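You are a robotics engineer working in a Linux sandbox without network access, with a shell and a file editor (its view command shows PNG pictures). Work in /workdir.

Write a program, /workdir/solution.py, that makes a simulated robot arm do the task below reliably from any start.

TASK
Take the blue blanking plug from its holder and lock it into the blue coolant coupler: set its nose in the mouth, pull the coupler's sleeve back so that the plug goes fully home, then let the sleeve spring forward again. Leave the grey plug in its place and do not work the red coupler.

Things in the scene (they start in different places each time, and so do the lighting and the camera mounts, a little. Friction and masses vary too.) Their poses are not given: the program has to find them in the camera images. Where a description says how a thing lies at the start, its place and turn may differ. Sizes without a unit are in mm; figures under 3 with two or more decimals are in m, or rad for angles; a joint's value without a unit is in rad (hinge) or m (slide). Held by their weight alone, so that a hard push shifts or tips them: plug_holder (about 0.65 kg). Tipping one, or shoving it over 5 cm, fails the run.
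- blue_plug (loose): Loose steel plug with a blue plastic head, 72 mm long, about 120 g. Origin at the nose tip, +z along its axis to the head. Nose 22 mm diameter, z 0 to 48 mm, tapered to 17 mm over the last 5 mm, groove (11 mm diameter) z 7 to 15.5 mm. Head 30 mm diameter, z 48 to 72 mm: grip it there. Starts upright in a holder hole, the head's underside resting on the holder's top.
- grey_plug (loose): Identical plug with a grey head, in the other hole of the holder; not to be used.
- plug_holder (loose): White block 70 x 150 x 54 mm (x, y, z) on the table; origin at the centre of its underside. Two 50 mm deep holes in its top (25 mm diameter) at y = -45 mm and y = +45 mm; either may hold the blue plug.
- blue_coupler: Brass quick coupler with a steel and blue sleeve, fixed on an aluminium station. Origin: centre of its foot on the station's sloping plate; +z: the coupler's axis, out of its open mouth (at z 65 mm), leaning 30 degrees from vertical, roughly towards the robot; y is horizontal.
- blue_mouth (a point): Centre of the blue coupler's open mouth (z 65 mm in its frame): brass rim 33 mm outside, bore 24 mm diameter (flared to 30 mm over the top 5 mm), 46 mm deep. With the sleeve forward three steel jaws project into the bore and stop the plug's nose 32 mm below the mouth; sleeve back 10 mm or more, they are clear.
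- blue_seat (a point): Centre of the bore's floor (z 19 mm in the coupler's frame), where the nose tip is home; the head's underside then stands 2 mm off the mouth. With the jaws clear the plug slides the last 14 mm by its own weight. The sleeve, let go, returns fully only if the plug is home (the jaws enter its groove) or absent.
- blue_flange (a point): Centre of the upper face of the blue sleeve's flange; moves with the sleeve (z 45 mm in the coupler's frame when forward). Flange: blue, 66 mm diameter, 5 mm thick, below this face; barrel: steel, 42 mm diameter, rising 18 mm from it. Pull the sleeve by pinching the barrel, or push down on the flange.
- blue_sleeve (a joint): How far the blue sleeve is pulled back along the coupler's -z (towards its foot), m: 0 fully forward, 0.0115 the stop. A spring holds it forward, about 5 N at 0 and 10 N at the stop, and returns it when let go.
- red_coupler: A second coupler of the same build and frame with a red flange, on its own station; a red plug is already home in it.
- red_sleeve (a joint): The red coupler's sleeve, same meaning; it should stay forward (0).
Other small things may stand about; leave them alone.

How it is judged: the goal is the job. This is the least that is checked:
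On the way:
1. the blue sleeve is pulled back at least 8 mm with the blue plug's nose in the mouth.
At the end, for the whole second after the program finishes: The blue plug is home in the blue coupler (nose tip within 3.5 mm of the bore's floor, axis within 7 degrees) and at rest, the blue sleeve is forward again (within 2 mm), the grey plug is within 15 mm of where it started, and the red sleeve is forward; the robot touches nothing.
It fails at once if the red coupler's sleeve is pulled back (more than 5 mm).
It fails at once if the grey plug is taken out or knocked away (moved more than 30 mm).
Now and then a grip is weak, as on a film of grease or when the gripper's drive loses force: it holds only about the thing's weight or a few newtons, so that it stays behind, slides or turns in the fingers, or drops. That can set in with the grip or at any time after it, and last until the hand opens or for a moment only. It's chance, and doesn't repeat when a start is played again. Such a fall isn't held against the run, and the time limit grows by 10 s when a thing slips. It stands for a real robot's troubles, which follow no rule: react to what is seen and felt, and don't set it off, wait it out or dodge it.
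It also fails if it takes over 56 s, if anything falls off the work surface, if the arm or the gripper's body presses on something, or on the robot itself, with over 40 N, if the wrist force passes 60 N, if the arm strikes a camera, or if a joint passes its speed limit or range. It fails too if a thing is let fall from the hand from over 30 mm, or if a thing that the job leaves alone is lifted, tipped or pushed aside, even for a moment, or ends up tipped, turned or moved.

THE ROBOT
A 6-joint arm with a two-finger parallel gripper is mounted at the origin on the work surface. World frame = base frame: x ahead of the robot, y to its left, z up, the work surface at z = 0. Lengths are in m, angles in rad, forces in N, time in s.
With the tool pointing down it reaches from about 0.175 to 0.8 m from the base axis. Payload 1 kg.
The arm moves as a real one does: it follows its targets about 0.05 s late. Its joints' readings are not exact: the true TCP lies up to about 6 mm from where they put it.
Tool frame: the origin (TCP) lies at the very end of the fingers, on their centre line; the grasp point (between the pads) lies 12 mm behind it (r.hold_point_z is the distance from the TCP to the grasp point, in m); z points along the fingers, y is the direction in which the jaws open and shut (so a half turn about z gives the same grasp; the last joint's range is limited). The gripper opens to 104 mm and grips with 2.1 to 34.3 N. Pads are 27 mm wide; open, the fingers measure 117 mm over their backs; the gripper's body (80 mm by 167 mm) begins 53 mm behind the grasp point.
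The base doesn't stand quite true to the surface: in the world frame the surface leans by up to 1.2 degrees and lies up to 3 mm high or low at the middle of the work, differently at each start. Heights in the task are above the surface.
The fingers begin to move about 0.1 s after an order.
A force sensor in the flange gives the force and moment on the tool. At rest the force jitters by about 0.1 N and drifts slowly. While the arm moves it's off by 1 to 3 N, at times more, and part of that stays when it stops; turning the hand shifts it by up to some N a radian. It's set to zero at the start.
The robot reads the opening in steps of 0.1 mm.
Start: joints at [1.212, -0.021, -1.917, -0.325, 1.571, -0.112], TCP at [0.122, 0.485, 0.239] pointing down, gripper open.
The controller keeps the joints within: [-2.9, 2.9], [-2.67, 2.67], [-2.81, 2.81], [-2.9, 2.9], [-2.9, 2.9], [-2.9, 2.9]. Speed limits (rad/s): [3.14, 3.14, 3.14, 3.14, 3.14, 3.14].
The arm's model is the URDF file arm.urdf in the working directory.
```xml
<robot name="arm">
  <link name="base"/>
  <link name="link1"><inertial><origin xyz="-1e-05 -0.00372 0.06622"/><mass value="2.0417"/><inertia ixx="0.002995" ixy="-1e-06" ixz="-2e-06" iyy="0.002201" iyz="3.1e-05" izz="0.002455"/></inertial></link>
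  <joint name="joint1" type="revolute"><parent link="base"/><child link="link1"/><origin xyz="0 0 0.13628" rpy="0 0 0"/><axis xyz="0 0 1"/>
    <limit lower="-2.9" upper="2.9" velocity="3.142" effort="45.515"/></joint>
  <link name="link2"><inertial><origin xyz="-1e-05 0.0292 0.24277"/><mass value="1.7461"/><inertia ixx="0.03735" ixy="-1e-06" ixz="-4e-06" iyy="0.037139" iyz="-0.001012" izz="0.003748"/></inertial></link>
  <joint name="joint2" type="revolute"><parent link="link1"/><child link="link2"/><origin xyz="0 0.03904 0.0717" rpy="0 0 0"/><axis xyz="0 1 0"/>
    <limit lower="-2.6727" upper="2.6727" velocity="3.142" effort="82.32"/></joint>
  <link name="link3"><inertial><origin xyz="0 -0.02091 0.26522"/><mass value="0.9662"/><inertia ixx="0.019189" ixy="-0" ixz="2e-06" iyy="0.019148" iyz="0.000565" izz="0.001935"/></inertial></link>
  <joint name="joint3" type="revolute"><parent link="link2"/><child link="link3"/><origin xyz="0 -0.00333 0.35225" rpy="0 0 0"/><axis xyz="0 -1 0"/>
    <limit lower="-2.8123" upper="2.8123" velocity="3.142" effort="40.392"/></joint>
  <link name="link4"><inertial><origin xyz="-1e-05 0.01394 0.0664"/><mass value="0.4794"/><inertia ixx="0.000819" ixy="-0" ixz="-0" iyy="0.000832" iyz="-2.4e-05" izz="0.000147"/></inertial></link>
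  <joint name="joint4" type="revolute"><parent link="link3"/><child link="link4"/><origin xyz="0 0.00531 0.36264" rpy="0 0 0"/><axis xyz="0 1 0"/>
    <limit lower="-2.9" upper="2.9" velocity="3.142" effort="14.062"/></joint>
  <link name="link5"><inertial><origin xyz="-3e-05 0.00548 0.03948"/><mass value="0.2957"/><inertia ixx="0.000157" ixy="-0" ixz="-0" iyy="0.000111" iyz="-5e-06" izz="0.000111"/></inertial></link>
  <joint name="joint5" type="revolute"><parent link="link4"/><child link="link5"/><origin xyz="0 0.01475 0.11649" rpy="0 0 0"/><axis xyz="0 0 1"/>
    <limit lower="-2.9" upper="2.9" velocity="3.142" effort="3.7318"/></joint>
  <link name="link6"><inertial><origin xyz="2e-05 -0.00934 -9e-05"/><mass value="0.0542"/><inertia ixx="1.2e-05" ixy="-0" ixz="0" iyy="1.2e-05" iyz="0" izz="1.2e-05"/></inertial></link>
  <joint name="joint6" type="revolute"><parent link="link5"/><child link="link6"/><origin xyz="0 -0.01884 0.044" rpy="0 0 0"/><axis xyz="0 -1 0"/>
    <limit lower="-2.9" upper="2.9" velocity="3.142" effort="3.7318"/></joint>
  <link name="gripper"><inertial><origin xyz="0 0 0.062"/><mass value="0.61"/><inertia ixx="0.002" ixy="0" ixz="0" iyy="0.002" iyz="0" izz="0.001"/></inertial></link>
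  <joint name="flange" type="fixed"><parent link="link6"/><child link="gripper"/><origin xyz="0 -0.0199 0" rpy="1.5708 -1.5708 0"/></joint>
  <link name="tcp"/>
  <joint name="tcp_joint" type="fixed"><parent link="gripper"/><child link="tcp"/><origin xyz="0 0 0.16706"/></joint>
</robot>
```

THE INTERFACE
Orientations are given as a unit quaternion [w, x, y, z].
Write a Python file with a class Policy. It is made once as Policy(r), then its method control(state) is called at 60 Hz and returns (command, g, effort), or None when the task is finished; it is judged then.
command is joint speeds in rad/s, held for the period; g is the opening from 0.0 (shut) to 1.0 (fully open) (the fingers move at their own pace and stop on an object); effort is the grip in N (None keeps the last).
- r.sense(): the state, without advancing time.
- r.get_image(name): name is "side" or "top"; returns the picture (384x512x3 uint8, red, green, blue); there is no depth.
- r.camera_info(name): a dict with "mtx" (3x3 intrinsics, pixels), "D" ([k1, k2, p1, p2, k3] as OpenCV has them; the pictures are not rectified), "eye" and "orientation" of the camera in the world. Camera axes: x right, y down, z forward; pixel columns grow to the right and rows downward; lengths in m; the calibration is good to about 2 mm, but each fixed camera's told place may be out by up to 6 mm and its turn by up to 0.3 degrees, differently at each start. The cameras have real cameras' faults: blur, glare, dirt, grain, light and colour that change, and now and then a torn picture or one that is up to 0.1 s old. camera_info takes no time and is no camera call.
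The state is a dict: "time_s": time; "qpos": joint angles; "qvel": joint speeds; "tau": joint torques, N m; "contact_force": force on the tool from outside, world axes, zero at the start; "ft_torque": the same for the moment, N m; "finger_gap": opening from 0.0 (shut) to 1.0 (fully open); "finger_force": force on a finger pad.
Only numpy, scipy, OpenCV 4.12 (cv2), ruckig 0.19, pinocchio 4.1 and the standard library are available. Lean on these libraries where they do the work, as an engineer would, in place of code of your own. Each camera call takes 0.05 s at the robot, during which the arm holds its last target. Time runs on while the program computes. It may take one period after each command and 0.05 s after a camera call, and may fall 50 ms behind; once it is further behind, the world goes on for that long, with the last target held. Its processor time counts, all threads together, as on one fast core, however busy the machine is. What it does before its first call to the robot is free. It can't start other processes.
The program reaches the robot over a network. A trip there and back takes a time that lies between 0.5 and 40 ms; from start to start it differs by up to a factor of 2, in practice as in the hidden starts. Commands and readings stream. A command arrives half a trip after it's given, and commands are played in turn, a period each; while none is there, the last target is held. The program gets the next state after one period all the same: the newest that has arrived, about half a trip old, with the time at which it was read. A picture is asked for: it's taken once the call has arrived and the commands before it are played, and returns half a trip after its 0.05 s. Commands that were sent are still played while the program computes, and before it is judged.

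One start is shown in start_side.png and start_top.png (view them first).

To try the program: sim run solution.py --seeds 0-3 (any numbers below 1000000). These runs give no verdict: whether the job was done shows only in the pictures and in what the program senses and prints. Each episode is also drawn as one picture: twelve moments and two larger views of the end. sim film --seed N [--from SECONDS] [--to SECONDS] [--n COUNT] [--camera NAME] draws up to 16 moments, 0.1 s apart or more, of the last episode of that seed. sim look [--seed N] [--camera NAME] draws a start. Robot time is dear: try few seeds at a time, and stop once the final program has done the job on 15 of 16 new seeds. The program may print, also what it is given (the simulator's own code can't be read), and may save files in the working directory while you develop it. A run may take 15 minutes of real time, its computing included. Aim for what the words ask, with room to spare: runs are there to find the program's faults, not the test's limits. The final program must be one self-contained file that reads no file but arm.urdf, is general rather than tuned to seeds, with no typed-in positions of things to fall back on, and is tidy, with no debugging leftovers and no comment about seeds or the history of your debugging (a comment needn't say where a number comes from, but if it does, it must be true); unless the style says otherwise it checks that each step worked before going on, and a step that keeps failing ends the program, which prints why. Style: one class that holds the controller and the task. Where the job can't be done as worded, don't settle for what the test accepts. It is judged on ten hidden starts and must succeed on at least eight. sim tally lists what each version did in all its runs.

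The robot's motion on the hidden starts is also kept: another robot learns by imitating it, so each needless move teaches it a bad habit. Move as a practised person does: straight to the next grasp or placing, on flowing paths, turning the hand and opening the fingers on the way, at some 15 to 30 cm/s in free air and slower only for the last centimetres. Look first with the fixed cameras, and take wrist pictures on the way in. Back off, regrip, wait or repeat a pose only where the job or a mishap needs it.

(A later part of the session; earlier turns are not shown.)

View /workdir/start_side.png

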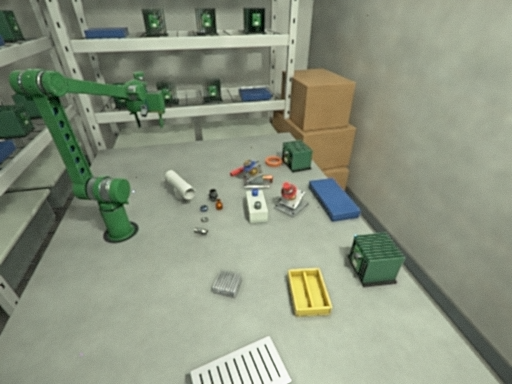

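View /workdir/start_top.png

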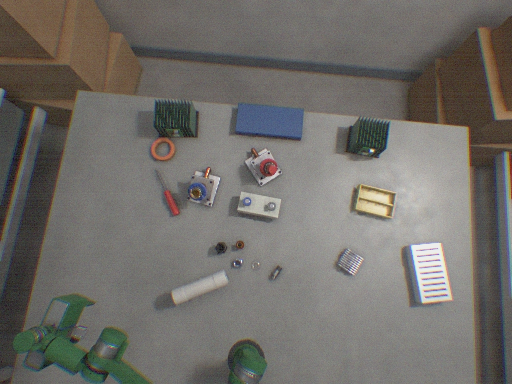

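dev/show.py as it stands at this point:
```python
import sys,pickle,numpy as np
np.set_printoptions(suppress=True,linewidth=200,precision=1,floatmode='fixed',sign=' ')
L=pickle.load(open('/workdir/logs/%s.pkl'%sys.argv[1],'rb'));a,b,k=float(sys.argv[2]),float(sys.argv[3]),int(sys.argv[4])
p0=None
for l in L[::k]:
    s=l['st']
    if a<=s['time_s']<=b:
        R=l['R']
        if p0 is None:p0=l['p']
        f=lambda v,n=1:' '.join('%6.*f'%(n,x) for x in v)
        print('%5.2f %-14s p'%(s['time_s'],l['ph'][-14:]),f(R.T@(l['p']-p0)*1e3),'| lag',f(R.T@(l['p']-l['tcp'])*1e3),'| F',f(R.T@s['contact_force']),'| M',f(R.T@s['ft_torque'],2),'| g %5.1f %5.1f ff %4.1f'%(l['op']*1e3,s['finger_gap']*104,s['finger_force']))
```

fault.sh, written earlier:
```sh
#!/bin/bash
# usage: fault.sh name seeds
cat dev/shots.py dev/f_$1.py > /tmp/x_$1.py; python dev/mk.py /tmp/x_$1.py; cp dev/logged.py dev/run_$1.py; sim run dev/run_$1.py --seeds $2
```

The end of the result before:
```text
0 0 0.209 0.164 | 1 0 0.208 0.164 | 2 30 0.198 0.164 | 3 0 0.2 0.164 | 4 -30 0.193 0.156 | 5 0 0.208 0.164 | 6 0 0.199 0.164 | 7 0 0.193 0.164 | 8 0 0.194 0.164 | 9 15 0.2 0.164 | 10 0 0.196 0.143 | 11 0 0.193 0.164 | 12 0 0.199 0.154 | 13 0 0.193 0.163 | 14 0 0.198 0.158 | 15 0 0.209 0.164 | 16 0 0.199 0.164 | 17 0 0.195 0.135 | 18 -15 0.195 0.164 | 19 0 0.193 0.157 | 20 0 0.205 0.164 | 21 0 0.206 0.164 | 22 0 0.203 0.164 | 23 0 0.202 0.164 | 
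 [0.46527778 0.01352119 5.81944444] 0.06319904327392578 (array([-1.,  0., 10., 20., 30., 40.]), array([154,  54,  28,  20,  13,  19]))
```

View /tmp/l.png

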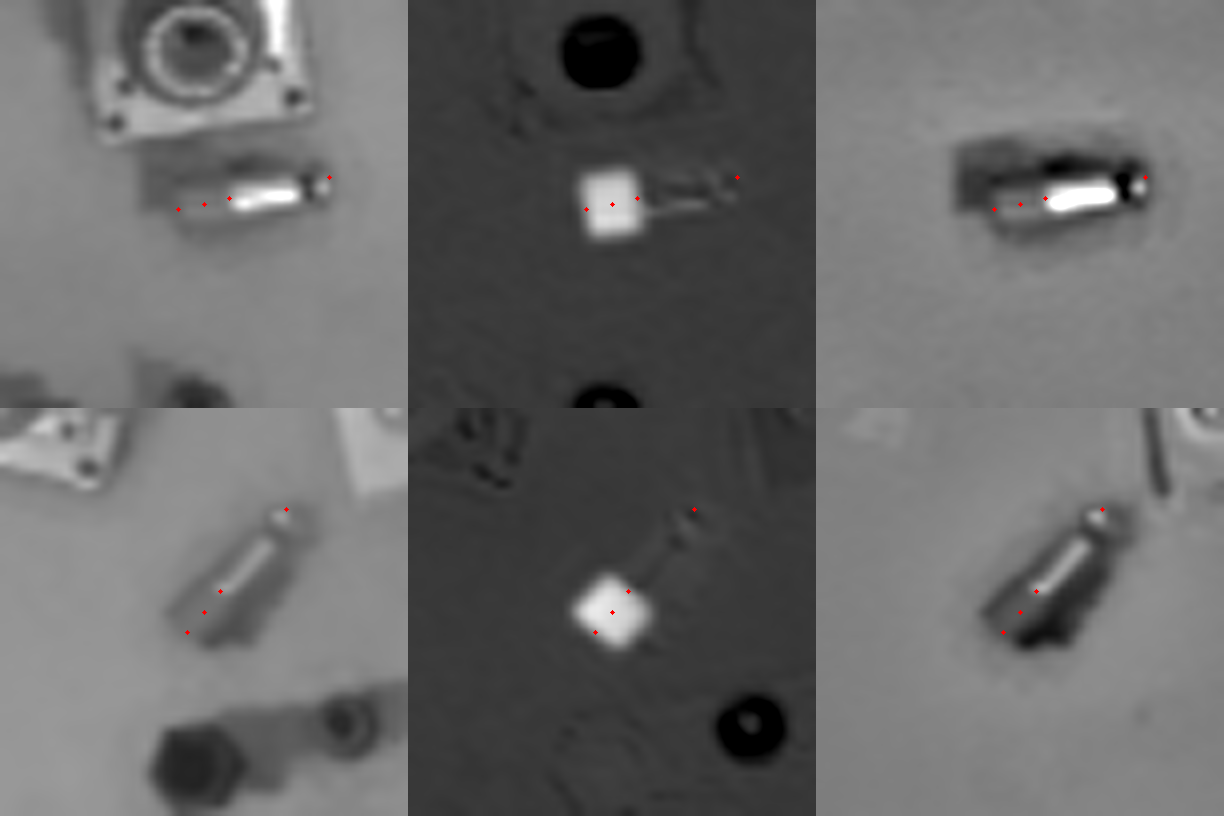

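```bash
cd /workdir; dev/fault.sh weak 6; dev/fault.sh drop 0,4,10,17
```

```text
seed 6: ran (18.36 s)
  peaks (forces smoothed over 0.04 s; joint_speed as a share of its limit): {'wrist_N': 20.35, 'joint_speed': 0.43}
  printed:
    The grip on the plug is weak.
    t 9.6 shift [ 4.4 -0.4  2.2] tip [-0.4 -0.  51.2] nose err (coupler) [-0.7 -0.5  2.9] True
    The sleeve did not make its full stroke; gripping it again.
    mouth blue 0.25
    Done: the plug is in the coupler and the sleeve came fully forward.
    /workdir/logs/14408541.pkl
seed 6 drawn, picture: /workdir/pics/film_43_6.png
1 run
seed 0: ran (33.28 s)
  peaks (forces smoothed over 0.04 s; joint_speed as a share of its limit): {'wrist_N': 20.25, 'joint_speed': 0.62}
  printed:
    The plug is not in the fingers.
    mouth blue -0.22
    lying (array([0.45766746, 0.14878789, 0.016     ]), array([-0.96764174, -0.2367981 ,  0.08715574]), 0.0)
    The plug is not in the fingers.
    mouth blue -0.22
    lying (array([0.43490257, 0.14184782, 0.016     ]), array([-0.96764174, -0.2367981 ,  0.08715574]), 0.0)
    t 22.0 shift [-0.8  0.3  1.3] tip [53.5  0.  15.7] nose err (coupler) [-2.7 -0.1 -1.9] True
    mouth blue 0.22
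    Done: the plug is in the coupler and the sleeve came fully forward.
    /workdir/logs/14467304.pkl
seed 4: ran (28.65 s, 0.05 s of it while the program computed)
  peaks (forces smoothed over 0.04 s; joint_speed as a share of its limit): {'wrist_N': 19.8, 'joint_speed': 0.41}
  printed:
    The plug is not in the fingers.
    mouth blue -0.40
    lying (array([0.48119404, 0.23647198, 0.016     ]), array([-0.63227768,  0.76982389,  0.08715574]), 0.0)
    t 17.4 shift [ 3.5 -1.   3.4] tip [39.7 -0.  35.5] nose err (coupler) [-0.4  4.9 -6.8] True
    mouth blue 0.35
    Done: the plug is in the coupler and the sleeve came fully forward.
    /workdir/logs/14446240.pkl
seed 10: ran (27.84 s)
  peaks (forces smoothed over 0.04 s; joint_speed as a share of its limit): {'wrist_N': 19.82, 'joint_speed': 0.42}
  printed:
    The plug is not in the fingers.
    mouth blue -0.40
    lying (array([0.61161851, 0.18194052, 0.016     ]), array([0.70932322, 0.69947441, 0.08715574]), 0.0)
    t 17.6 shift [-0.2  0.1  3.8] tip [-39.7  -0.   33.2] nose err (coupler) [-0.5  7.9 -4.2] True
    mouth blue 0.19
    Done: the plug is in the coupler and the sleeve came fully forward.
    /workdir/logs/14445796.pkl
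seed 17: ran (10.41 s)
  peaks (forces smoothed over 0.04 s; joint_speed as a share of its limit): {'wrist_N': 8.17, 'joint_speed': 0.39}
  printed:
    The plug is not in the fingers.
    mouth blue -0.31
    lying (array([0.55577474, 0.15619124, 0.016     ]), array([0.55621986, 0.82645226, 0.08715574]), 0.0)
    Stopped: there is no clear way to reach the plug
    /workdir/logs/14425579.pkl
seed 0 drawn, picture: /workdir/pics/film_47_0.png
seed 4 drawn, picture: /workdir/pics/film_47_4.png
seed 10 drawn, picture: /workdir/pics/film_47_10.png
seed 17 drawn, picture: /workdir/pics/film_47_17.png
4 run
```

View /workdir/pics/film_47_0.png

View /workdir/pics/film_47_17.png

```bash
cd /workdir; python dev/show.py 14467304 11.6 14.2 4;  python dev/show.py 14445796 15.0 22 8; python dev/show.py 14408541 9.5 16 5
```

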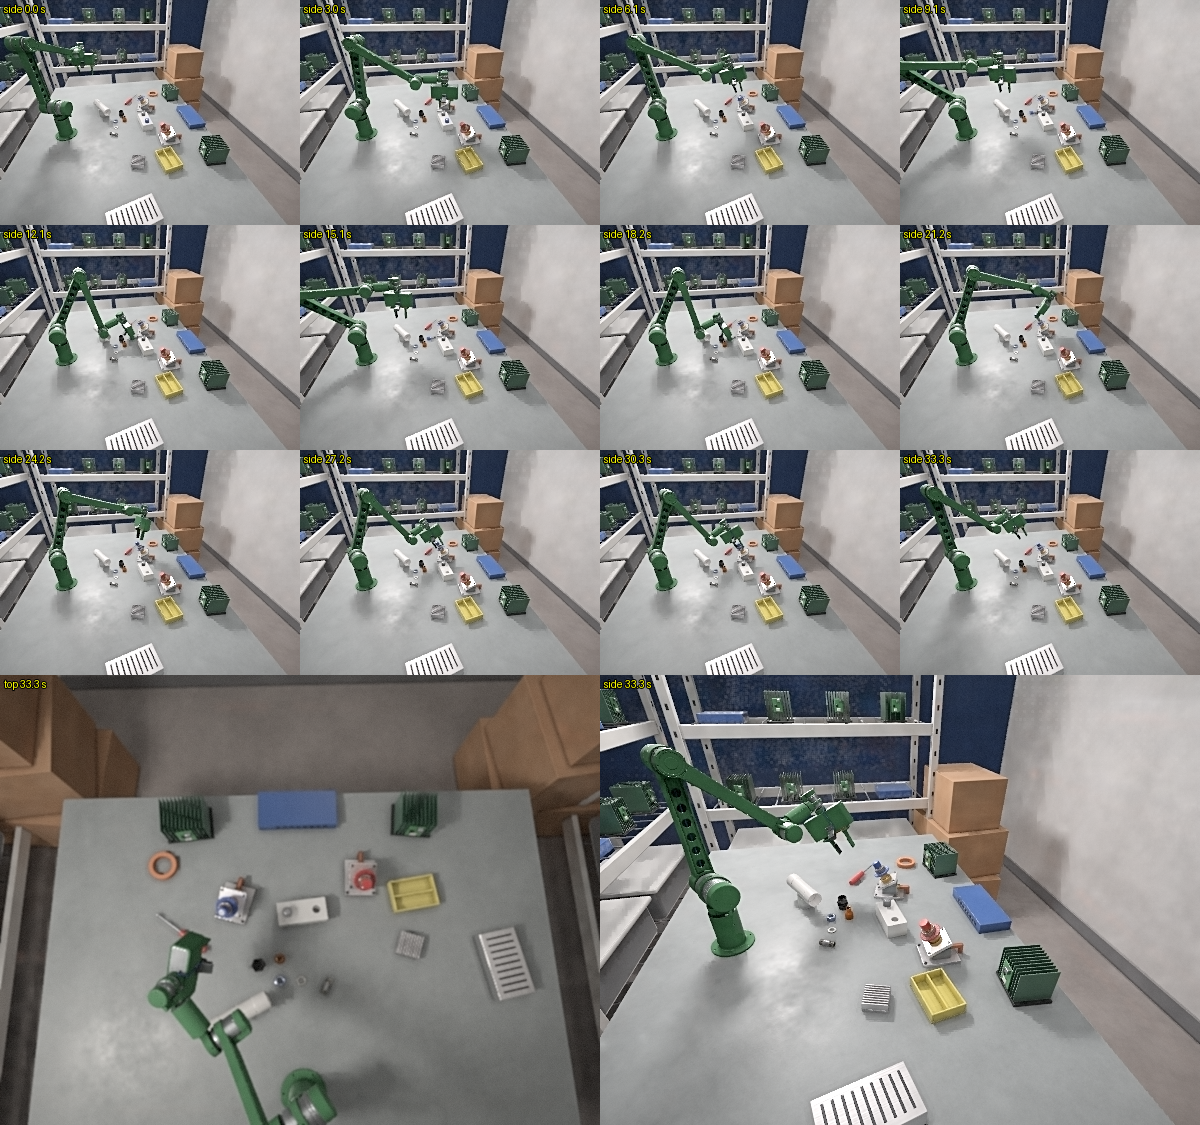

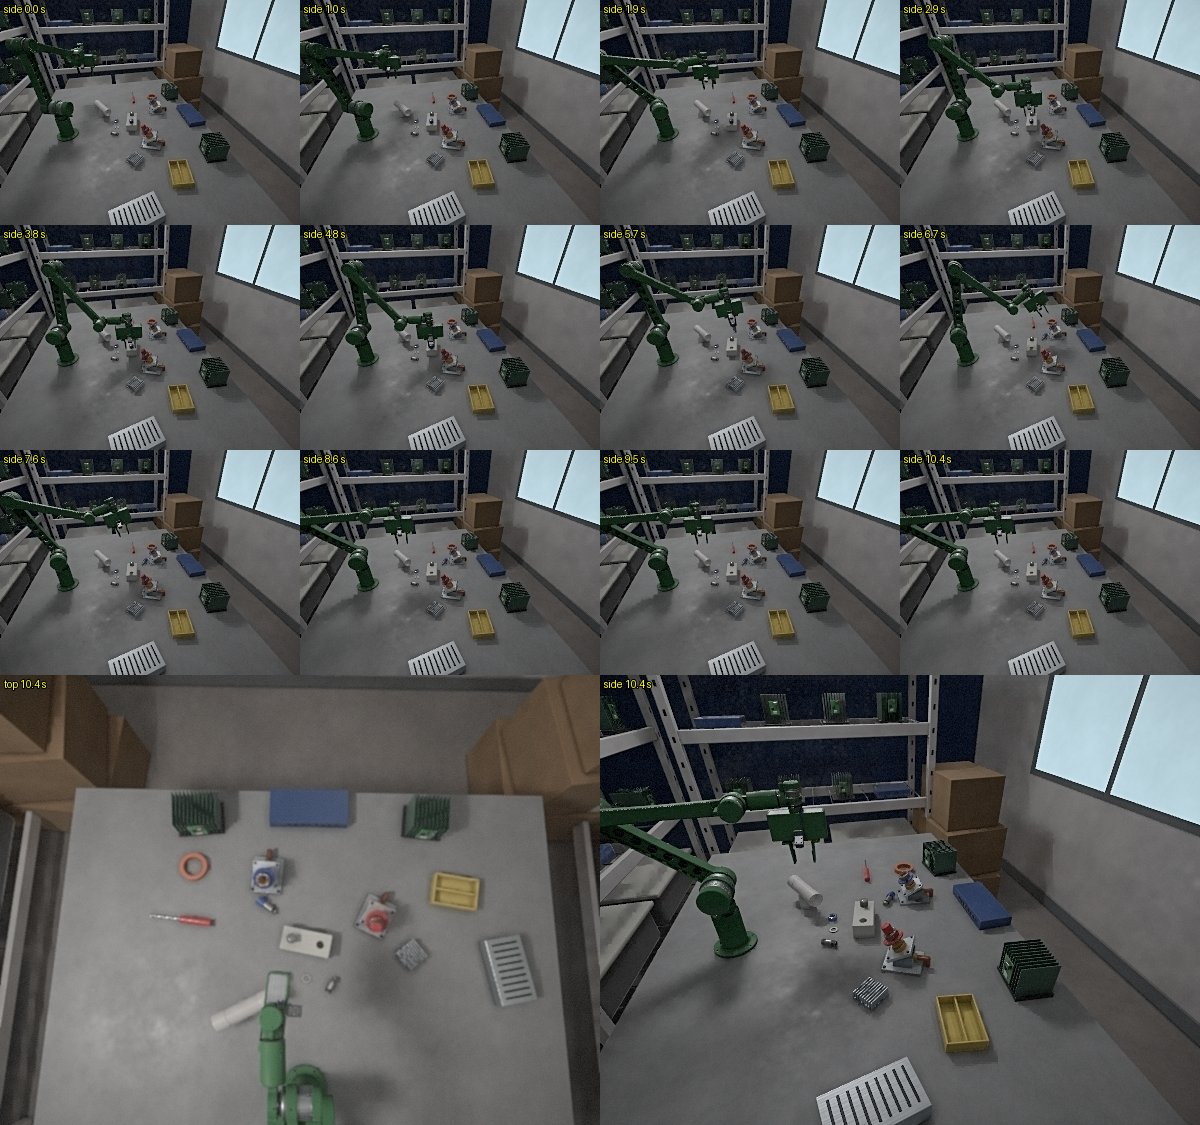

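```text
11.64 pick/pinch     p    0.0    0.0    0.0 | lag   -1.2   -1.4    0.5 | F    3.8    5.2   -1.0 | M  -0.18  -0.03   0.05 | g  35.0  42.8 ff  0.0
11.71 pick/pinch     p    0.0    0.0    0.0 | lag   -1.2   -1.4    0.6 | F    4.0    5.1   -0.8 | M  -0.18  -0.02   0.04 | g  31.7  39.4 ff  0.0
11.78 pick/pinch     p    0.0    0.0    0.0 | lag   -1.2   -1.4    0.7 | F    4.1    5.2   -0.7 | M  -0.17  -0.02   0.04 | g  28.3  36.1 ff  0.0
11.84 pick/pinch     p    0.0    0.0    0.0 | lag   -1.2   -1.2    0.8 | F    3.8    4.8   -1.0 | M  -0.12  -0.02   0.04 | g  25.0  32.9 ff  0.1
11.91 ick/pinch/wait p    0.0    0.0    0.0 | lag   -1.2   -1.2    0.8 | F    4.2    5.1   -0.9 | M  -0.15  -0.02   0.05 | g   0.0  29.7 ff 30.0
11.97 ick/pinch/wait p    0.0    0.0    0.0 | lag   -1.2   -1.3    0.8 | F    4.2    5.3   -0.4 | M  -0.15  -0.01   0.04 | g   0.0  29.5 ff 33.7
12.04 nsert/fly/move p    0.1   -0.0   -0.2 | lag   -1.1   -1.3    0.6 | F    4.2    5.1   -0.5 | M  -0.16  -0.01   0.05 | g   0.0  29.5 ff 33.7
12.11 nsert/fly/move p    0.7   -0.0   -1.8 | lag   -0.4   -1.6   -0.8 | F    4.1    5.3   -0.1 | M  -0.19  -0.06   0.11 | g   0.0  29.5 ff 22.4
12.18 nsert/fly/move p    2.2   -0.0   -6.0 | lag    1.1   -2.7   -3.5 | F    3.5    5.3    1.3 | M  -0.17  -0.09   0.03 | g   0.0  29.7 ff 18.3
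12.24 nsert/fly/move p    4.6   -0.0  -12.7 | lag    2.0   -2.9   -5.9 | F    3.7    4.7    1.1 | M  -0.17  -0.07   0.04 | g   0.0  29.7 ff 18.0
12.31 nsert/fly/move p    7.6   -0.0  -20.9 | lag    2.3   -2.9   -7.2 | F    3.8    5.4    0.8 | M  -0.18  -0.06   0.04 | g   0.0  29.5 ff 18.0
12.38 nsert/fly/move p   10.6   -0.0  -29.2 | lag    2.1   -2.7   -7.3 | F    3.2    5.0    1.2 | M  -0.18  -0.07   0.04 | g   0.0  29.5 ff 18.0
12.44 nsert/fly/move p   13.7   -0.0  -37.6 | lag    2.0   -2.0   -7.1 | F    3.3    4.4   -0.2 | M  -0.17  -0.03   0.04 | g   0.0  29.3 ff 18.0
12.51 recover/halt   p   16.3   -0.0  -44.9 | lag    0.7   -2.0   -5.5 | F    3.6    3.8    0.1 | M  -0.21  -0.04   0.04 | g   0.0  10.5 ff  0.0
12.57 recover/halt   p   17.0   -0.0  -47.0 | lag   -1.5   -1.6   -0.5 | F    4.4    4.4   -1.2 | M  -0.18   0.00   0.04 | g   0.0   2.6 ff  0.0
12.64 recover/wait   p   17.0   -0.0  -47.0 | lag   -2.3   -1.4    1.6 | F    4.0    5.1   -1.0 | M  -0.19  -0.02   0.04 | g  56.0   0.7 ff  0.0
12.71 recover/wait   p   17.0   -0.0  -47.0 | lag   -1.4   -1.5    1.2 | F    3.9    5.4   -0.6 | M  -0.18  -0.03   0.05 | g  56.0   1.5 ff  0.0
12.78 recover/wait   p   17.0   -0.0  -47.0 | lag   -1.3   -1.5    1.2 | F    4.0    5.1   -0.5 | M  -0.19  -0.02   0.04 | g  56.0  14.1 ff  0.0
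12.84 earch/fly/move p   17.0   -0.0  -47.0 | lag   -1.3   -1.4    1.2 | F    4.2    5.2   -0.7 | M  -0.18  -0.01   0.04 | g  56.0  31.6 ff  0.0
12.91 earch/fly/move p   17.0   -0.0  -47.5 | lag   -1.3   -1.4    0.7 | F    4.1    5.3   -0.6 | M  -0.19  -0.02   0.05 | g  56.0  48.5 ff  0.0
12.97 earch/fly/move p   17.0   -0.0  -49.8 | lag   -0.8   -1.4   -1.6 | F    4.5    5.6   -0.4 | M  -0.19  -0.01   0.05 | g  56.0  54.2 ff  0.0
13.04 earch/fly/move p   17.0   -0.0  -55.0 | lag   -0.4   -1.3   -4.6 | F    4.6    5.7   -0.3 | M  -0.19  -0.02   0.05 | g  56.0  55.6 ff  0.0
13.11 earch/fly/move p   17.0   -0.0  -63.3 | lag   -0.3   -1.3   -7.5 | F    4.2    4.7    0.3 | M  -0.18  -0.03   0.04 | g  56.0  55.9 ff  0.0
13.18 earch/fly/move p   17.0   -0.0  -74.6 | lag   -0.3   -1.1  -10.3 | F    4.3    5.1   -0.5 | M  -0.18  -0.02   0.04 | g  56.0  56.0 ff  0.0
13.24 earch/fly/move p   16.8    0.0  -87.7 | lag   -0.5   -1.0  -12.0 | F    3.6    4.9    0.5 | M  -0.20  -0.04   0.03 | g  56.0  56.0 ff  0.0
13.31 earch/fly/move p   15.6    0.1 -101.3 | lag   -1.1   -1.0  -12.3 | F    3.9    5.5    0.2 | M  -0.17  -0.03   0.05 | g  56.0  56.0 ff  0.0
13.38 earch/fly/move p   13.4   -0.0 -115.0 | lag   -1.9   -1.0  -12.2 | F    3.9    4.2    0.3 | M  -0.17  -0.02   0.05 | g  56.0  56.0 ff  0.0
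13.44 earch/fly/move p    9.9   -0.5 -128.6 | lag   -2.6   -1.1  -12.0 | F    3.5    3.8   -1.5 | M  -0.16  -0.04   0.05 | g  56.0  56.0 ff  0.0
13.51 earch/fly/move p    5.1   -1.6 -142.0 | lag   -3.3   -1.4  -11.8 | F    3.6    4.0   -0.4 | M  -0.16   0.01   0.04 | g  56.0  56.0 ff  0.0
13.57 earch/fly/move p   -1.0   -3.5 -155.1 | lag   -2.8   -2.1  -12.3 | F    2.7    5.1    0.3 | M  -0.17  -0.04   0.04 | g  56.0  56.0 ff  0.0
13.64 earch/fly/move p   -8.5   -6.6 -167.7 | lag   -3.2   -2.3  -12.3 | F    1.7    4.0   -0.1 | M  -0.15  -0.04   0.04 | g  56.0  56.0 ff  0.0
13.71 earch/fly/move p  -17.2  -11.1 -179.6 | lag   -4.0   -2.9  -11.9 | F    1.5    4.1   -0.4 | M  -0.15  -0.04   0.04 | g  56.0  56.0 ff  0.0
13.78 earch/fly/move p  -26.8  -17.3 -190.6 | lag   -4.9   -3.5  -11.4 | F    1.9    4.7   -2.2 | M  -0.12  -0.03   0.03 | g  56.0  56.0 ff  0.0
13.84 earch/fly/move p  -37.2  -25.4 -200.5 | lag   -5.7   -4.3  -10.7 | F    0.7    3.9   -1.4 | M  -0.10  -0.04   0.02 | g  56.0  56.0 ff  0.0
13.91 earch/fly/move p  -47.9  -35.4 -209.2 | lag   -6.4   -5.2   -9.9 | F    0.3    4.1   -0.9 | M  -0.12  -0.03   0.03 | g  56.0  56.0 ff  0.0
13.97 earch/fly/move p  -58.5  -47.3 -216.4 | lag   -7.0   -6.1   -8.9 | F    0.6    2.1   -3.7 | M  -0.10  -0.02   0.02 | g  56.0  56.0 ff  0.0
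14.04 earch/fly/move p  -68.8  -60.9 -222.0 | lag   -7.4   -7.1   -7.8 | F    1.7    2.2   -0.6 | M  -0.08  -0.02   0.02 | g  56.0  56.0 ff  0.0
14.11 earch/fly/move p  -78.3  -75.9 -226.2 | lag   -7.5   -8.0   -6.7 | F    1.4    2.6   -1.5 | M  -0.07  -0.01   0.02 | g  56.0  56.0 ff  0.0
14.18 earch/fly/move p  -86.9  -91.8 -228.9 | lag   -7.5   -8.8   -5.6 | F    1.5    1.2   -0.8 | M  -0.07   0.01   0.01 | g  56.0  56.0 ff  0.0
15.04 nsert/fly/move p    0.0    0.0    0.0 | lag    0.2   -0.3   -1.3 | F   -1.5    0.2    1.7 | M   0.07  -0.07   0.05 | g   0.0  29.8 ff 34.0
15.18 nsert/fly/move p   -4.4   -1.6   -8.0 | lag   -0.3    0.4   -1.9 | F   -1.2   -0.8    1.0 | M   0.11  -0.10   0.05 | g   0.0  29.8 ff 34.0
15.31 nsert/fly/move p   -9.4   -3.7  -15.5 | lag   -1.4    0.1   -0.1 | F   -0.7   -1.4    2.4 | M   0.12  -0.12   0.07 | g   0.0  29.8 ff 34.0
15.44 nsert/fly/move p  -16.3   -6.2  -20.4 | lag   -2.8   -0.3    2.6 | F    0.1   -0.4    0.2 | M   0.17  -0.13   0.05 | g   0.0  29.8 ff 34.0
15.57 nsert/fly/move p  -24.5   -8.1  -19.0 | lag   -2.5    0.6    6.3 | F   -1.8   -0.8    0.5 | M   0.16  -0.16   0.05 | g   0.0  29.8 ff 34.0
15.71 nsert/fly/move p  -31.4   -8.5  -13.2 | lag   -0.4    2.4    7.8 | F   -0.7   -1.6   -0.4 | M   0.14  -0.17   0.06 | g   0.0  29.8 ff 34.0
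15.84 nsert/fly/move p  -37.7   -8.5   -6.9 | lag   -1.0    1.1    5.7 | F   -2.0   -0.9    0.7 | M   0.16  -0.19   0.07 | g   0.0  29.8 ff 34.0
15.97 t/insert/press p  -41.2   -8.6   -3.1 | lag   -1.4   -0.9    2.9 | F   -0.2   -0.9    0.3 | M   0.09  -0.12   0.06 | g   0.0  29.8 ff 34.0
16.11 t/insert/press p  -44.1   -9.0    0.6 | lag   -0.8   -0.9    3.5 | F   -2.1   -1.5    0.4 | M   0.18  -0.19   0.05 | g   0.0  29.8 ff 34.0
16.24 t/insert/press p  -47.0   -9.0    4.3 | lag   -0.3   -0.3    3.6 | F   -1.7   -0.8    0.0 | M   0.17  -0.18   0.06 | g   0.0  29.8 ff 34.0
16.38 t/insert/press p  -49.9   -8.8    7.9 | lag    0.0    0.0    3.7 | F   -1.3   -1.0    0.4 | M   0.16  -0.18   0.06 | g   0.0  29.8 ff 34.0
16.51 t/insert/press p  -53.0   -8.7   11.5 | lag    0.1    0.1    3.8 | F   -1.1   -1.0    0.7 | M   0.17  -0.18   0.04 | g   0.0  29.8 ff 34.0
16.64 t/insert/press p  -55.3   -8.6   14.1 | lag   -0.7   -1.9    4.5 | F    1.0    0.5   -0.5 | M  -0.19   0.27   0.02 | g   0.0  29.8 ff 34.0
16.77 t/insert/press p  -57.5   -7.5   17.5 | lag   -1.0   -2.2    4.4 | F    2.5    1.9   -0.2 | M  -0.51   0.58  -0.06 | g   0.0  29.7 ff 34.0
16.91 t/insert/press p  -59.2   -5.8   21.1 | lag   -1.0   -1.7    3.9 | F    2.8    2.6   -0.3 | M  -0.65   0.71  -0.06 | g   0.0  29.7 ff 34.0
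17.04 t/insert/press p  -61.7   -4.0   25.2 | lag   -0.4   -0.1    3.5 | F    0.9    2.5    1.9 | M  -0.64   0.31  -0.07 | g   0.0  29.7 ff 34.0
17.18 t/insert/press p  -64.2   -2.5   29.4 | lag    0.6    1.1    3.6 | F    1.1    1.3    0.6 | M  -0.46   0.19  -0.03 | g   0.0  29.7 ff 34.0
17.31 t/insert/press p  -66.9   -1.5   33.3 | lag    1.3    1.7    3.8 | F    0.3    0.2    1.5 | M  -0.24   0.08   0.01 | g   0.0  29.7 ff 34.0
17.44 t/insert/press p  -69.9   -1.1   36.8 | lag    1.4    2.0    3.8 | F   -0.9   -0.1    0.5 | M  -0.08  -0.00   0.01 | g   0.0  29.8 ff 34.0
17.57 rk_sleeve/wait p  -70.7   -1.3   38.1 | lag    1.9    0.6    4.0 | F   10.0   -5.9   -7.4 | M   1.06   1.90   0.15 | g  56.0  29.8 ff 34.0
17.71 leeve/fly/move p  -70.7   -1.3   38.1 | lag    3.7    1.3    4.3 | F    0.3   -0.9    0.2 | M   0.05  -0.02   0.06 | g  56.0  36.1 ff  0.0
17.84 leeve/fly/move p  -70.7   -1.3   35.6 | lag    4.5    2.1    2.1 | F   -1.3   -0.3   -0.3 | M   0.11  -0.11   0.05 | g  56.0  54.5 ff  0.0
17.98 leeve/fly/move p  -70.7   -1.3   29.6 | lag    2.6    1.8   -2.9 | F   -1.9   -1.0   -0.6 | M   0.12  -0.13   0.07 | g  56.0  55.9 ff  0.0
18.11 leeve/fly/move p  -70.7   -1.3   23.6 | lag    1.3   -0.1   -2.3 | F   -1.0   -1.4    0.4 | M   0.13  -0.11   0.06 | g  56.0  56.0 ff  0.0
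18.24 leeve/fly/move p  -70.7   -1.3   17.6 | lag    1.4   -0.1   -1.3 | F   -1.6   -1.3    0.2 | M   0.13  -0.10   0.07 | g  56.0  56.0 ff  0.0
18.38 leeve/fly/move p  -70.7   -1.3   11.6 | lag    1.5    0.1   -0.8 | F   -1.2   -1.1   -0.0 | M   0.12  -0.11   0.06 | g  56.0  56.0 ff  0.0
18.51 leeve/fly/move p  -70.6   -1.1    5.8 | lag    1.6    0.1   -0.6 | F   -2.1   -1.3    0.3 | M   0.13  -0.11   0.08 | g  56.0  56.0 ff  0.0
18.64 leeve/fly/move p  -70.0    1.2    1.5 | lag    2.3   -0.9    0.8 | F   -1.7   -1.7    1.1 | M   0.12  -0.11   0.05 | g  56.0  56.0 ff  0.0
18.77 leeve/fly/move p  -68.6    5.8   -1.0 | lag    2.7   -1.2    1.2 | F   -1.3   -1.3    1.5 | M   0.13  -0.10   0.06 | g  56.0  56.0 ff  0.0
18.91 leeve/fly/move p  -65.9   11.8   -2.1 | lag    4.1   -1.0    1.6 | F   -1.4   -0.4    0.8 | M   0.14  -0.09   0.06 | g  56.0  56.0 ff  0.0
19.04 leeve/fly/move p  -61.6   18.4   -1.7 | lag    6.9   -0.8    2.4 | F   -0.7   -0.1    1.2 | M   0.15  -0.06   0.04 | g  56.0  56.0 ff  0.0
19.18 leeve/fly/move p  -55.3   24.2   -0.1 | lag    7.9   -2.0    2.6 | F   -0.4   -1.4    0.4 | M   0.17  -0.06   0.03 | g  56.0  56.0 ff  0.0
19.31 leeve/fly/move p  -47.4   28.2    2.7 | lag    8.1   -3.6    2.7 | F   -1.6   -0.2    0.5 | M   0.18  -0.04   0.03 | g  56.0  56.0 ff  0.0
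19.44 leeve/fly/move p  -38.8   29.6    6.9 | lag    7.7   -5.1    3.3 | F   -0.7    1.2    0.5 | M   0.22  -0.01   0.02 | g  56.0  56.0 ff  0.0
19.57 leeve/fly/move p  -30.9   29.0   13.2 | lag    5.4   -6.2    5.2 | F   -0.7    0.8    0.6 | M   0.25   0.00   0.00 | g  56.0  56.0 ff  0.0
19.71 leeve/fly/move p  -24.9   28.0   20.8 | lag    2.1   -6.2    6.9 | F    0.5    0.9    0.5 | M   0.25   0.02   0.01 | g  56.0  56.0 ff  0.0
19.84 leeve/fly/move p  -20.7   27.2   28.5 | lag    1.4   -5.7    7.0 | F    0.4    1.3   -0.1 | M   0.27   0.01   0.01 | g  56.0  56.0 ff  0.0
19.98 leeve/fly/move p  -18.1   26.6   35.5 | lag    1.2   -4.6    6.5 | F   -1.8    0.6    0.1 | M   0.27   0.02   0.00 | g  56.0  56.0 ff  0.0
20.11 leeve/fly/move p  -17.5   26.5   41.7 | lag    1.4   -3.2    5.7 | F    0.1   -0.4    1.3 | M   0.28   0.04  -0.01 | g  56.0  56.0 ff  0.0
20.24 leeve/fly/move p  -17.5   26.5   47.7 | lag    0.9   -2.6    5.1 | F   -0.6    0.2   -0.0 | M   0.25   0.02  -0.02 | g  56.0  56.0 ff  0.0
20.38 leeve/fly/move p  -17.5   26.5   53.7 | lag    0.9   -2.3    4.6 | F   -0.5    0.2    1.5 | M   0.27   0.03  -0.01 | g  56.0  56.0 ff  0.0
20.51 leeve/fly/move p  -17.5   26.5   59.7 | lag    1.1   -2.2    4.3 | F   -0.2    1.0    0.7 | M   0.27   0.01  -0.01 | g  56.0  56.0 ff  0.0
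20.64 leeve/fly/move p  -17.5   26.5   65.7 | lag    1.3   -2.2    4.1 | F   -0.8    0.1    1.5 | M   0.26   0.01   0.01 | g  56.0  56.0 ff  0.0
20.77 leeve/fly/move p  -17.5   26.5   71.7 | lag    1.4   -2.2    4.1 | F   -0.6    0.2    1.5 | M   0.27   0.04   0.00 | g  56.0  56.0 ff  0.0
20.91 leeve/fly/move p  -17.5   26.5   74.9 | lag    1.6   -2.0    1.9 | F   -0.5    0.1    1.2 | M   0.26   0.02   0.00 | g  56.0  56.0 ff  0.0
21.04 k_sleeve/press p  -17.0   25.8   77.4 | lag    1.9   -3.2    3.3 | F   -0.4    0.7    0.5 | M   0.24   0.02   0.00 | g  56.0  56.0 ff  0.0
21.18 k_sleeve/press p  -16.4   24.8   81.4 | lag    2.1   -2.8    3.1 | F   -0.3    0.3    0.9 | M   0.27   0.01  -0.00 | g  56.0  56.0 ff  0.0
21.31 k_sleeve/press p  -16.0   24.5   85.4 | lag    2.0   -2.5    3.0 | F   -0.4    0.4    0.7 | M   0.27   0.03   0.00 | g  56.0  56.0 ff  0.0
21.44 k_sleeve/press p  -16.0   24.4   89.4 | lag    1.4   -2.3    3.1 | F    0.3    0.1    1.2 | M   0.26   0.03  -0.00 | g  56.0  56.0 ff  0.0
21.57 k_sleeve/press p  -16.1   24.4   93.4 | lag    1.0   -2.1    3.2 | F   -0.0    0.6    0.8 | M   0.26   0.01   0.00 | g  56.0  56.0 ff  0.0
21.71 k_sleeve/press p  -16.3   24.4   97.4 | lag    1.2   -2.2    3.2 | F   -0.1    0.1    1.3 | M   0.27   0.02   0.00 | g  56.0  56.0 ff  0.0
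21.84 k_sleeve/press p  -16.3   24.3  101.4 | lag    1.4   -2.2    3.2 | F   -0.2    0.4    1.2 | M   0.27   0.02  -0.01 | g  56.0  56.0 ff  0.0
21.98 k_sleeve/press p  -16.2   24.3  105.4 | lag    1.5   -2.3    3.1 | F   -0.8    0.3    0.3 | M   0.27   0.03   0.00 | g  56.0  56.0 ff  0.0
 9.55 t/insert/press p    0.0    0.0    0.0 | lag    0.2   -2.7    2.2 | F   -4.5  -10.1  -18.6 | M   2.37  -0.90  -0.05 | g   0.0  29.4 ff 34.1
 9.63 rk_sleeve/wait p   -0.3   -0.6   -0.1 | lag   -0.0   -3.1    2.1 | F   -2.9   -6.2  -11.2 | M   1.63  -0.58  -0.05 | g  56.0  29.4 ff 34.1
 9.72 rk_sleeve/wait p   -0.3   -0.6   -0.1 | lag   -0.0   -3.6    2.1 | F    0.1    0.3   -0.1 | M   0.22  -0.00  -0.02 | g  56.0  32.7 ff  0.0
 9.80 rk_sleeve/move p   -0.3   -0.5    0.3 | lag    0.3   -3.5    2.3 | F    0.0    0.5   -1.1 | M   0.22  -0.01   0.01 | g  56.0  49.6 ff  0.0
 9.88 rk_sleeve/move p   -0.3   -0.2    3.6 | lag    0.6   -2.8    4.0 | F    0.5    0.2   -1.1 | M   0.22  -0.02  -0.01 | g  56.0  54.9 ff  0.0
 9.97 rk_sleeve/move p   -0.4    0.6   10.4 | lag    0.7   -2.2    6.4 | F    0.4   -0.4   -1.1 | M   0.21  -0.02  -0.01 | g  56.0  55.9 ff  0.0
10.05 rk_sleeve/move p   -0.5    1.5   18.5 | lag    1.0   -1.6    6.8 | F    0.4    0.5   -1.6 | M   0.20  -0.02  -0.01 | g  56.0  56.0 ff  0.0
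10.13 rk_sleeve/move p   -0.5    2.3   25.4 | lag    1.3   -1.3    5.3 | F    0.3    1.0   -1.3 | M   0.20  -0.03  -0.01 | g  56.0  56.0 ff  0.0
10.22 rk_sleeve/move p   -0.6    2.7   28.6 | lag    1.6   -1.3    2.2 | F   -0.0    0.6   -1.1 | M   0.21  -0.02  -0.00 | g  56.0  56.0 ff  0.0
10.30 rk_sleeve/move p   -0.6    2.7   29.0 | lag    2.3   -1.8    0.2 | F   -0.1    0.3   -0.6 | M   0.21  -0.02  -0.00 | g  56.0  56.0 ff  0.0
10.38 k_sleeve/pinch p   -0.6    2.7   29.0 | lag    2.7   -2.4    0.1 | F   -0.1   -0.3   -1.0 | M   0.21  -0.03   0.00 | g  51.8  56.0 ff  0.0
10.47 k_sleeve/pinch p   -0.6    2.7   29.0 | lag    2.4   -2.2    0.1 | F    0.3    0.0   -1.0 | M   0.22  -0.01   0.00 | g  47.7  54.8 ff  0.0
10.55 k_sleeve/pinch p   -0.6    2.7   29.0 | lag    1.4   -1.8    0.4 | F    0.3    0.4   -0.7 | M   0.20  -0.02  -0.01 | g  43.5  51.1 ff  0.0
10.63 k_sleeve/pinch p   -0.6    0.7   29.0 | lag    0.8   -2.9    0.2 | F   -1.8   -4.3   -3.9 | M   1.09  -0.28  -0.07 | g  39.3  47.1 ff  2.0
10.72 k_sleeve/pinch p   -0.6   -1.4   29.0 | lag    0.8   -2.8    0.3 | F   -0.9   -0.4    0.4 | M   0.36  -0.10  -0.02 | g  35.2  43.1 ff  0.3
10.80 eve/pinch/wait p   -0.6   -1.4   29.0 | lag    0.9   -2.5    0.3 | F    1.9    1.5    3.8 | M  -0.04   0.31  -0.12 | g   0.0  41.8 ff 34.0
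10.88 e/stroke/press p   -0.5   -1.4   31.4 | lag    0.9   -2.4    2.7 | F   -0.5   -0.9   -2.2 | M   0.50  -0.11  -0.02 | g   0.0  42.2 ff  2.1
10.97 e/stroke/press p   -0.6   -1.5   34.3 | lag    0.6   -2.5    4.1 | F   -1.0   -0.4   -5.2 | M   0.33  -0.10  -0.02 | g   0.0  42.2 ff  2.1
11.05 e/stroke/press p   -0.6   -1.5   37.2 | lag    0.2   -2.5    4.3 | F   -0.3   -0.2   -5.7 | M   0.23  -0.07  -0.03 | g   0.0  42.4 ff  2.1
11.13 e/stroke/press p   -0.6   -1.5   40.1 | lag    0.1   -2.4    4.1 | F   -0.3    0.7   -5.5 | M   0.18  -0.01  -0.03 | g   0.0  42.4 ff  2.1
11.22 e/stroke/press p   -0.6   -1.5   41.1 | lag    0.1   -2.4    2.5 | F    0.3    1.0   -6.5 | M   0.24   0.03  -0.03 | g   0.0  42.4 ff  2.9
11.30 e/stroke/press p   -0.6   -1.5   42.1 | lag    0.1   -2.4    2.3 | F    0.2    0.3   -7.1 | M   0.27   0.07  -0.03 | g   0.0  42.4 ff  3.0
11.38 e/stroke/press p   -0.6   -1.5   43.1 | lag    0.1   -2.4    2.3 | F    0.6    0.0   -7.5 | M   0.32   0.08  -0.04 | g   0.0  42.4 ff  3.1
11.47 e/stroke/press p   -0.6   -1.5   44.1 | lag    0.1   -2.4    2.3 | F    0.4    0.1   -8.3 | M   0.34   0.06  -0.05 | g   0.0  42.4 ff  3.1
11.55 e/stroke/press p   -0.6   -1.5   45.1 | lag    0.1   -2.3    2.3 | F    0.5    0.3   -7.7 | M   0.32   0.07  -0.04 | g   0.0  42.4 ff  3.3
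11.63 rk_sleeve/wait p   -0.6   -1.5   45.9 | lag    0.1   -2.3    2.1 | F    0.0   -0.1   -7.7 | M   0.37   0.05  -0.04 | g  56.0  42.4 ff  3.3
11.72 rk_sleeve/wait p   -0.6   -1.5   45.9 | lag    0.1   -2.3    1.7 | F    0.2    0.0   -8.7 | M   0.45   0.01  -0.07 | g  56.0  41.9 ff 34.2
11.80 rk_sleeve/move p   -0.6   -1.5   45.9 | lag    0.4   -6.1    3.5 | F    0.3    5.6   -8.4 | M  -0.51   0.16   0.06 | g  56.0  50.4 ff  3.4
11.88 rk_sleeve/move p   -0.6   -1.3   44.7 | lag    0.5   -7.8    2.7 | F    1.1    5.6   -6.9 | M  -0.67   0.22   0.06 | g  56.0  55.0 ff  3.2
11.97 rk_sleeve/move p   -0.6   -0.9   41.1 | lag    0.5   -7.7    0.6 | F    0.5    5.0   -6.0 | M  -0.57   0.19   0.05 | g  56.0  55.7 ff  2.8
12.05 rk_sleeve/move p   -0.6   -0.4   37.1 | lag    0.8   -6.5   -0.9 | F    1.1    3.9   -4.9 | M  -0.39   0.24   0.04 | g  56.0  55.9 ff  2.2
12.13 rk_sleeve/move p   -0.6    0.1   33.0 | lag    1.7   -3.0   -3.3 | F    0.1    0.7   -0.0 | M   0.25   0.01   0.00 | g  56.0  56.0 ff  0.0
12.22 rk_sleeve/move p   -0.6    0.5   29.0 | lag    2.4   -0.4   -4.7 | F    0.3    0.3   -0.4 | M   0.24  -0.01   0.01 | g  56.0  56.0 ff  0.0
12.30 rk_sleeve/move p   -0.6    0.9   25.8 | lag    2.2   -0.6   -3.4 | F   -0.1    0.8   -0.5 | M   0.24  -0.00  -0.01 | g  56.0  56.0 ff  0.0
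12.38 rk_sleeve/move p   -0.6    1.0   25.0 | lag    1.8   -1.3   -0.9 | F   -0.3    0.5   -0.7 | M   0.22  -0.02  -0.01 | g  56.0  56.0 ff  0.0
12.47 k_sleeve/press p   -0.1    0.6   27.0 | lag    2.0   -1.7    1.8 | F    0.1    0.3   -0.2 | M   0.25  -0.01  -0.01 | g  56.0  56.0 ff  0.0
12.55 k_sleeve/press p    0.3    0.3   29.5 | lag    2.1   -1.2    2.6 | F   -0.1    0.6   -0.7 | M   0.22  -0.02  -0.01 | g  56.0  56.0 ff  0.0
12.63 k_sleeve/press p    0.7    0.3   32.0 | lag    2.0   -0.9    2.6 | F   -0.6    0.8   -0.7 | M   0.22  -0.02   0.00 | g  56.0  56.0 ff  0.0
12.72 k_sleeve/press p    0.8    0.2   34.5 | lag    1.4   -1.1    2.6 | F    0.3   -0.3   -1.0 | M   0.22  -0.02  -0.00 | g  56.0  56.0 ff  0.0
12.80 k_sleeve/press p    0.7    0.1   37.0 | lag    0.9   -1.2    2.7 | F    0.0   -0.4   -1.3 | M   0.22  -0.02  -0.02 | g  56.0  56.0 ff  0.0
12.88 k_sleeve/press p    0.6    0.0   39.2 | lag    0.6   -1.3    2.4 | F   -1.0   -2.2   -6.6 | M   0.73  -0.14  -0.01 | g  56.0  56.0 ff  2.3
12.97 rk_sleeve/move p    0.6    0.0   38.8 | lag    0.5   -1.3    0.9 | F   -0.9   -1.5   -5.9 | M   0.70  -0.15  -0.05 | g  56.0  56.0 ff  2.5
13.05 rk_sleeve/move p    0.3    0.3   36.6 | lag    0.3   -1.0   -1.3 | F   -0.6   -1.3   -4.8 | M   0.68  -0.12  -0.03 | g  56.0  56.0 ff  2.3
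13.13 rk_sleeve/move p   -0.2    0.7   32.7 | lag    0.3   -1.0   -3.1 | F    0.7    1.2    0.4 | M   0.21  -0.03  -0.02 | g  56.0  56.0 ff  0.0
13.22 rk_sleeve/move p   -0.5    1.0   29.9 | lag    1.0   -2.0   -2.1 | F    0.4    0.6    0.1 | M   0.22  -0.01  -0.02 | g  56.0  56.0 ff  0.0
13.30 rk_sleeve/move p   -0.6    1.0   29.5 | lag    0.9   -2.3   -0.1 | F    0.4   -0.2   -0.2 | M   0.25   0.07  -0.00 | g  56.0  56.0 ff  0.0
13.38 k_sleeve/pinch p   -0.6    1.0   29.5 | lag    1.4   -2.1    0.2 | F   -0.1    0.2    0.1 | M   0.24  -0.01  -0.01 | g  51.8  56.0 ff  0.0
13.47 k_sleeve/pinch p   -0.6    1.0   29.5 | lag    1.5   -1.9    0.2 | F    0.0    0.1   -0.1 | M   0.23  -0.00  -0.01 | g  47.7  54.8 ff  0.0
13.55 k_sleeve/pinch p   -0.6    1.0   29.5 | lag    1.4   -1.8    0.3 | F    0.1   -0.0   -0.2 | M   0.24   0.01  -0.00 | g  43.5  51.1 ff  0.0
13.63 k_sleeve/pinch p   -0.6    1.0   29.5 | lag    1.5   -1.8    0.4 | F   -0.1    0.4   -0.2 | M   0.21  -0.02  -0.01 | g  39.3  47.1 ff  0.0
13.72 k_sleeve/pinch p   -0.6   -1.4   29.5 | lag    1.3   -2.9    0.1 | F    0.1   -1.3   -1.0 | M   0.53   0.08  -0.02 | g  35.2  43.1 ff  0.7
13.80 eve/pinch/wait p   -0.6   -1.4   29.5 | lag    1.4   -2.4    0.2 | F    3.9    4.6    7.2 | M  -0.50   0.68  -0.09 | g   0.0  41.8 ff 34.0
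13.88 e/stroke/press p   -0.2   -0.9   31.8 | lag    1.8   -1.9    2.5 | F    1.9    2.3    2.1 | M   0.04   0.36  -0.10 | g   0.0  41.8 ff 34.0
13.97 e/stroke/press p   -0.2   -0.9   34.7 | lag    1.7   -1.9    4.0 | F   -1.7   -1.5   -5.6 | M   0.77  -0.27  -0.09 | g   0.0  41.8 ff 34.1
14.05 e/stroke/press p   -0.3   -1.0   37.6 | lag    1.5   -2.0    4.1 | F   -1.9   -1.3   -7.2 | M   0.81  -0.35  -0.13 | g   0.0  41.8 ff 34.1
14.13 e/stroke/press p   -0.6   -1.2   40.5 | lag    1.2   -2.1    4.1 | F   -2.0   -1.7   -9.1 | M   0.89  -0.37  -0.14 | g   0.0  41.8 ff 34.1
14.22 e/stroke/press p   -0.7   -1.3   41.5 | lag    1.0   -2.2    2.8 | F   -1.6   -1.4   -9.6 | M   0.89  -0.33  -0.15 | g   0.0  41.8 ff 34.1
14.30 e/stroke/press p   -0.9   -1.5   42.5 | lag    0.8   -2.3    2.8 | F   -1.8   -1.6   -9.8 | M   0.93  -0.35  -0.15 | g   0.0  41.8 ff 34.1
14.38 e/stroke/press p   -1.1   -1.7   43.4 | lag    0.7   -2.5    3.0 | F   -1.7   -1.6  -10.1 | M   0.95  -0.32  -0.15 | g   0.0  41.8 ff 34.1
14.47 e/stroke/press p   -1.3   -2.0   44.2 | lag    0.4   -2.7    3.2 | F   -3.0   -4.5  -16.2 | M   1.58  -0.59  -0.15 | g   0.0  41.8 ff 34.2
14.55 ke/stroke/wait p   -1.3   -2.0   44.2 | lag    0.4   -2.8    3.2 | F   -4.4   -7.1  -19.8 | M   2.10  -0.81  -0.15 | g   0.0  41.8 ff 34.2
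14.63 ke/stroke/wait p   -1.3   -2.0   44.2 | lag    0.4   -2.8    3.2 | F   -4.3   -7.0  -19.6 | M   2.09  -0.81  -0.15 | g   0.0  41.8 ff 34.2
14.72 e/stroke/press p   -1.7   -2.5   42.4 | lag    0.1   -3.4    1.5 | F   -3.6   -5.4  -17.8 | M   1.80  -0.69  -0.15 | g   0.0  41.8 ff 34.2
14.80 e/stroke/press p   -1.8   -2.7   39.5 | lag   -0.0   -3.5   -0.0 | F   -0.4   -0.4   -8.6 | M   0.81  -0.13  -0.13 | g   0.0  41.8 ff 34.1
14.88 e/stroke/press p   -1.8   -2.7   36.6 | lag    0.0   -3.5   -0.4 | F    0.6   -0.1   -7.5 | M   0.73  -0.00  -0.16 | g   0.0  41.8 ff 34.1
14.97 e/stroke/press p   -1.8   -2.7   33.7 | lag    0.0   -3.6   -0.6 | F    0.2    0.0   -6.1 | M   0.62   0.04  -0.16 | g   0.0  41.8 ff 34.1
15.05 e/stroke/press p   -1.8   -2.7   32.3 | lag    0.1   -3.6    0.5 | F    0.2    0.6   -5.4 | M   0.55   0.07  -0.17 | g   0.0  41.8 ff 34.1
15.13 e/stroke/press p   -1.7   -2.6   31.3 | lag    0.2   -3.5    0.7 | F    1.9    2.2   -4.4 | M   0.33   0.22  -0.21 | g   0.0  41.8 ff 34.1
15.22 e/stroke/press p   -1.4   -2.3   30.3 | lag    0.5   -3.2    0.6 | F    1.8    2.8   -4.1 | M   0.19   0.28  -0.22 | g   0.0  41.8 ff 34.1
15.30 rk_sleeve/wait p   -1.2   -1.8   29.7 | lag    0.8   -2.7    0.4 | F    4.6    8.0    5.1 | M  -0.96   0.76  -0.21 | g  56.0  41.8 ff 34.0
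15.38 rk_sleeve/wait p   -1.2   -1.8   29.7 | lag    0.8   -2.7    0.4 | F    4.6    7.6    3.7 | M  -0.89   0.75  -0.22 | g  56.0  41.8 ff 34.0
15.47 withdraw/move  p   -1.2   -1.8   29.7 | lag    2.7   -0.9   -0.8 | F   -0.2   -0.5    0.1 | M   0.24  -0.04  -0.03 | g  56.0  50.4 ff  0.0
15.55 withdraw/move  p   -1.2   -1.8   28.4 | lag    3.1   -0.4   -2.2 | F    0.3    0.0   -0.0 | M   0.23   0.02  -0.01 | g  56.0  55.0 ff  0.0
15.63 withdraw/move  p   -1.2   -1.8   23.3 | lag    3.1   -0.5   -5.2 | F    0.4    0.6    0.4 | M   0.23   0.00  -0.02 | g  56.0  55.9 ff  0.0
15.72 withdraw/move  p   -1.2   -1.8   13.5 | lag    3.4   -0.9   -8.6 | F    0.8   -0.1    0.2 | M   0.24   0.03  -0.02 | g  56.0  56.0 ff  0.0
15.80 withdraw/move  p   -1.2   -1.8   -1.2 | lag    3.9   -1.5  -12.1 | F   -0.7    0.6    0.2 | M   0.24   0.02  -0.01 | g  56.0  56.0 ff  0.0
15.88 withdraw/move  p   -1.2   -1.8  -20.7 | lag    3.7   -1.5  -15.5 | F   -0.0    0.1    1.3 | M   0.24   0.01  -0.02 | g  56.0  56.0 ff  0.0
15.97 withdraw/move  p   -1.2   -2.7  -43.2 | lag    3.5   -2.4  -17.5 | F    0.3   -0.1   -0.7 | M   0.24   0.00  -0.01 | g  56.0  56.0 ff  0.0
```

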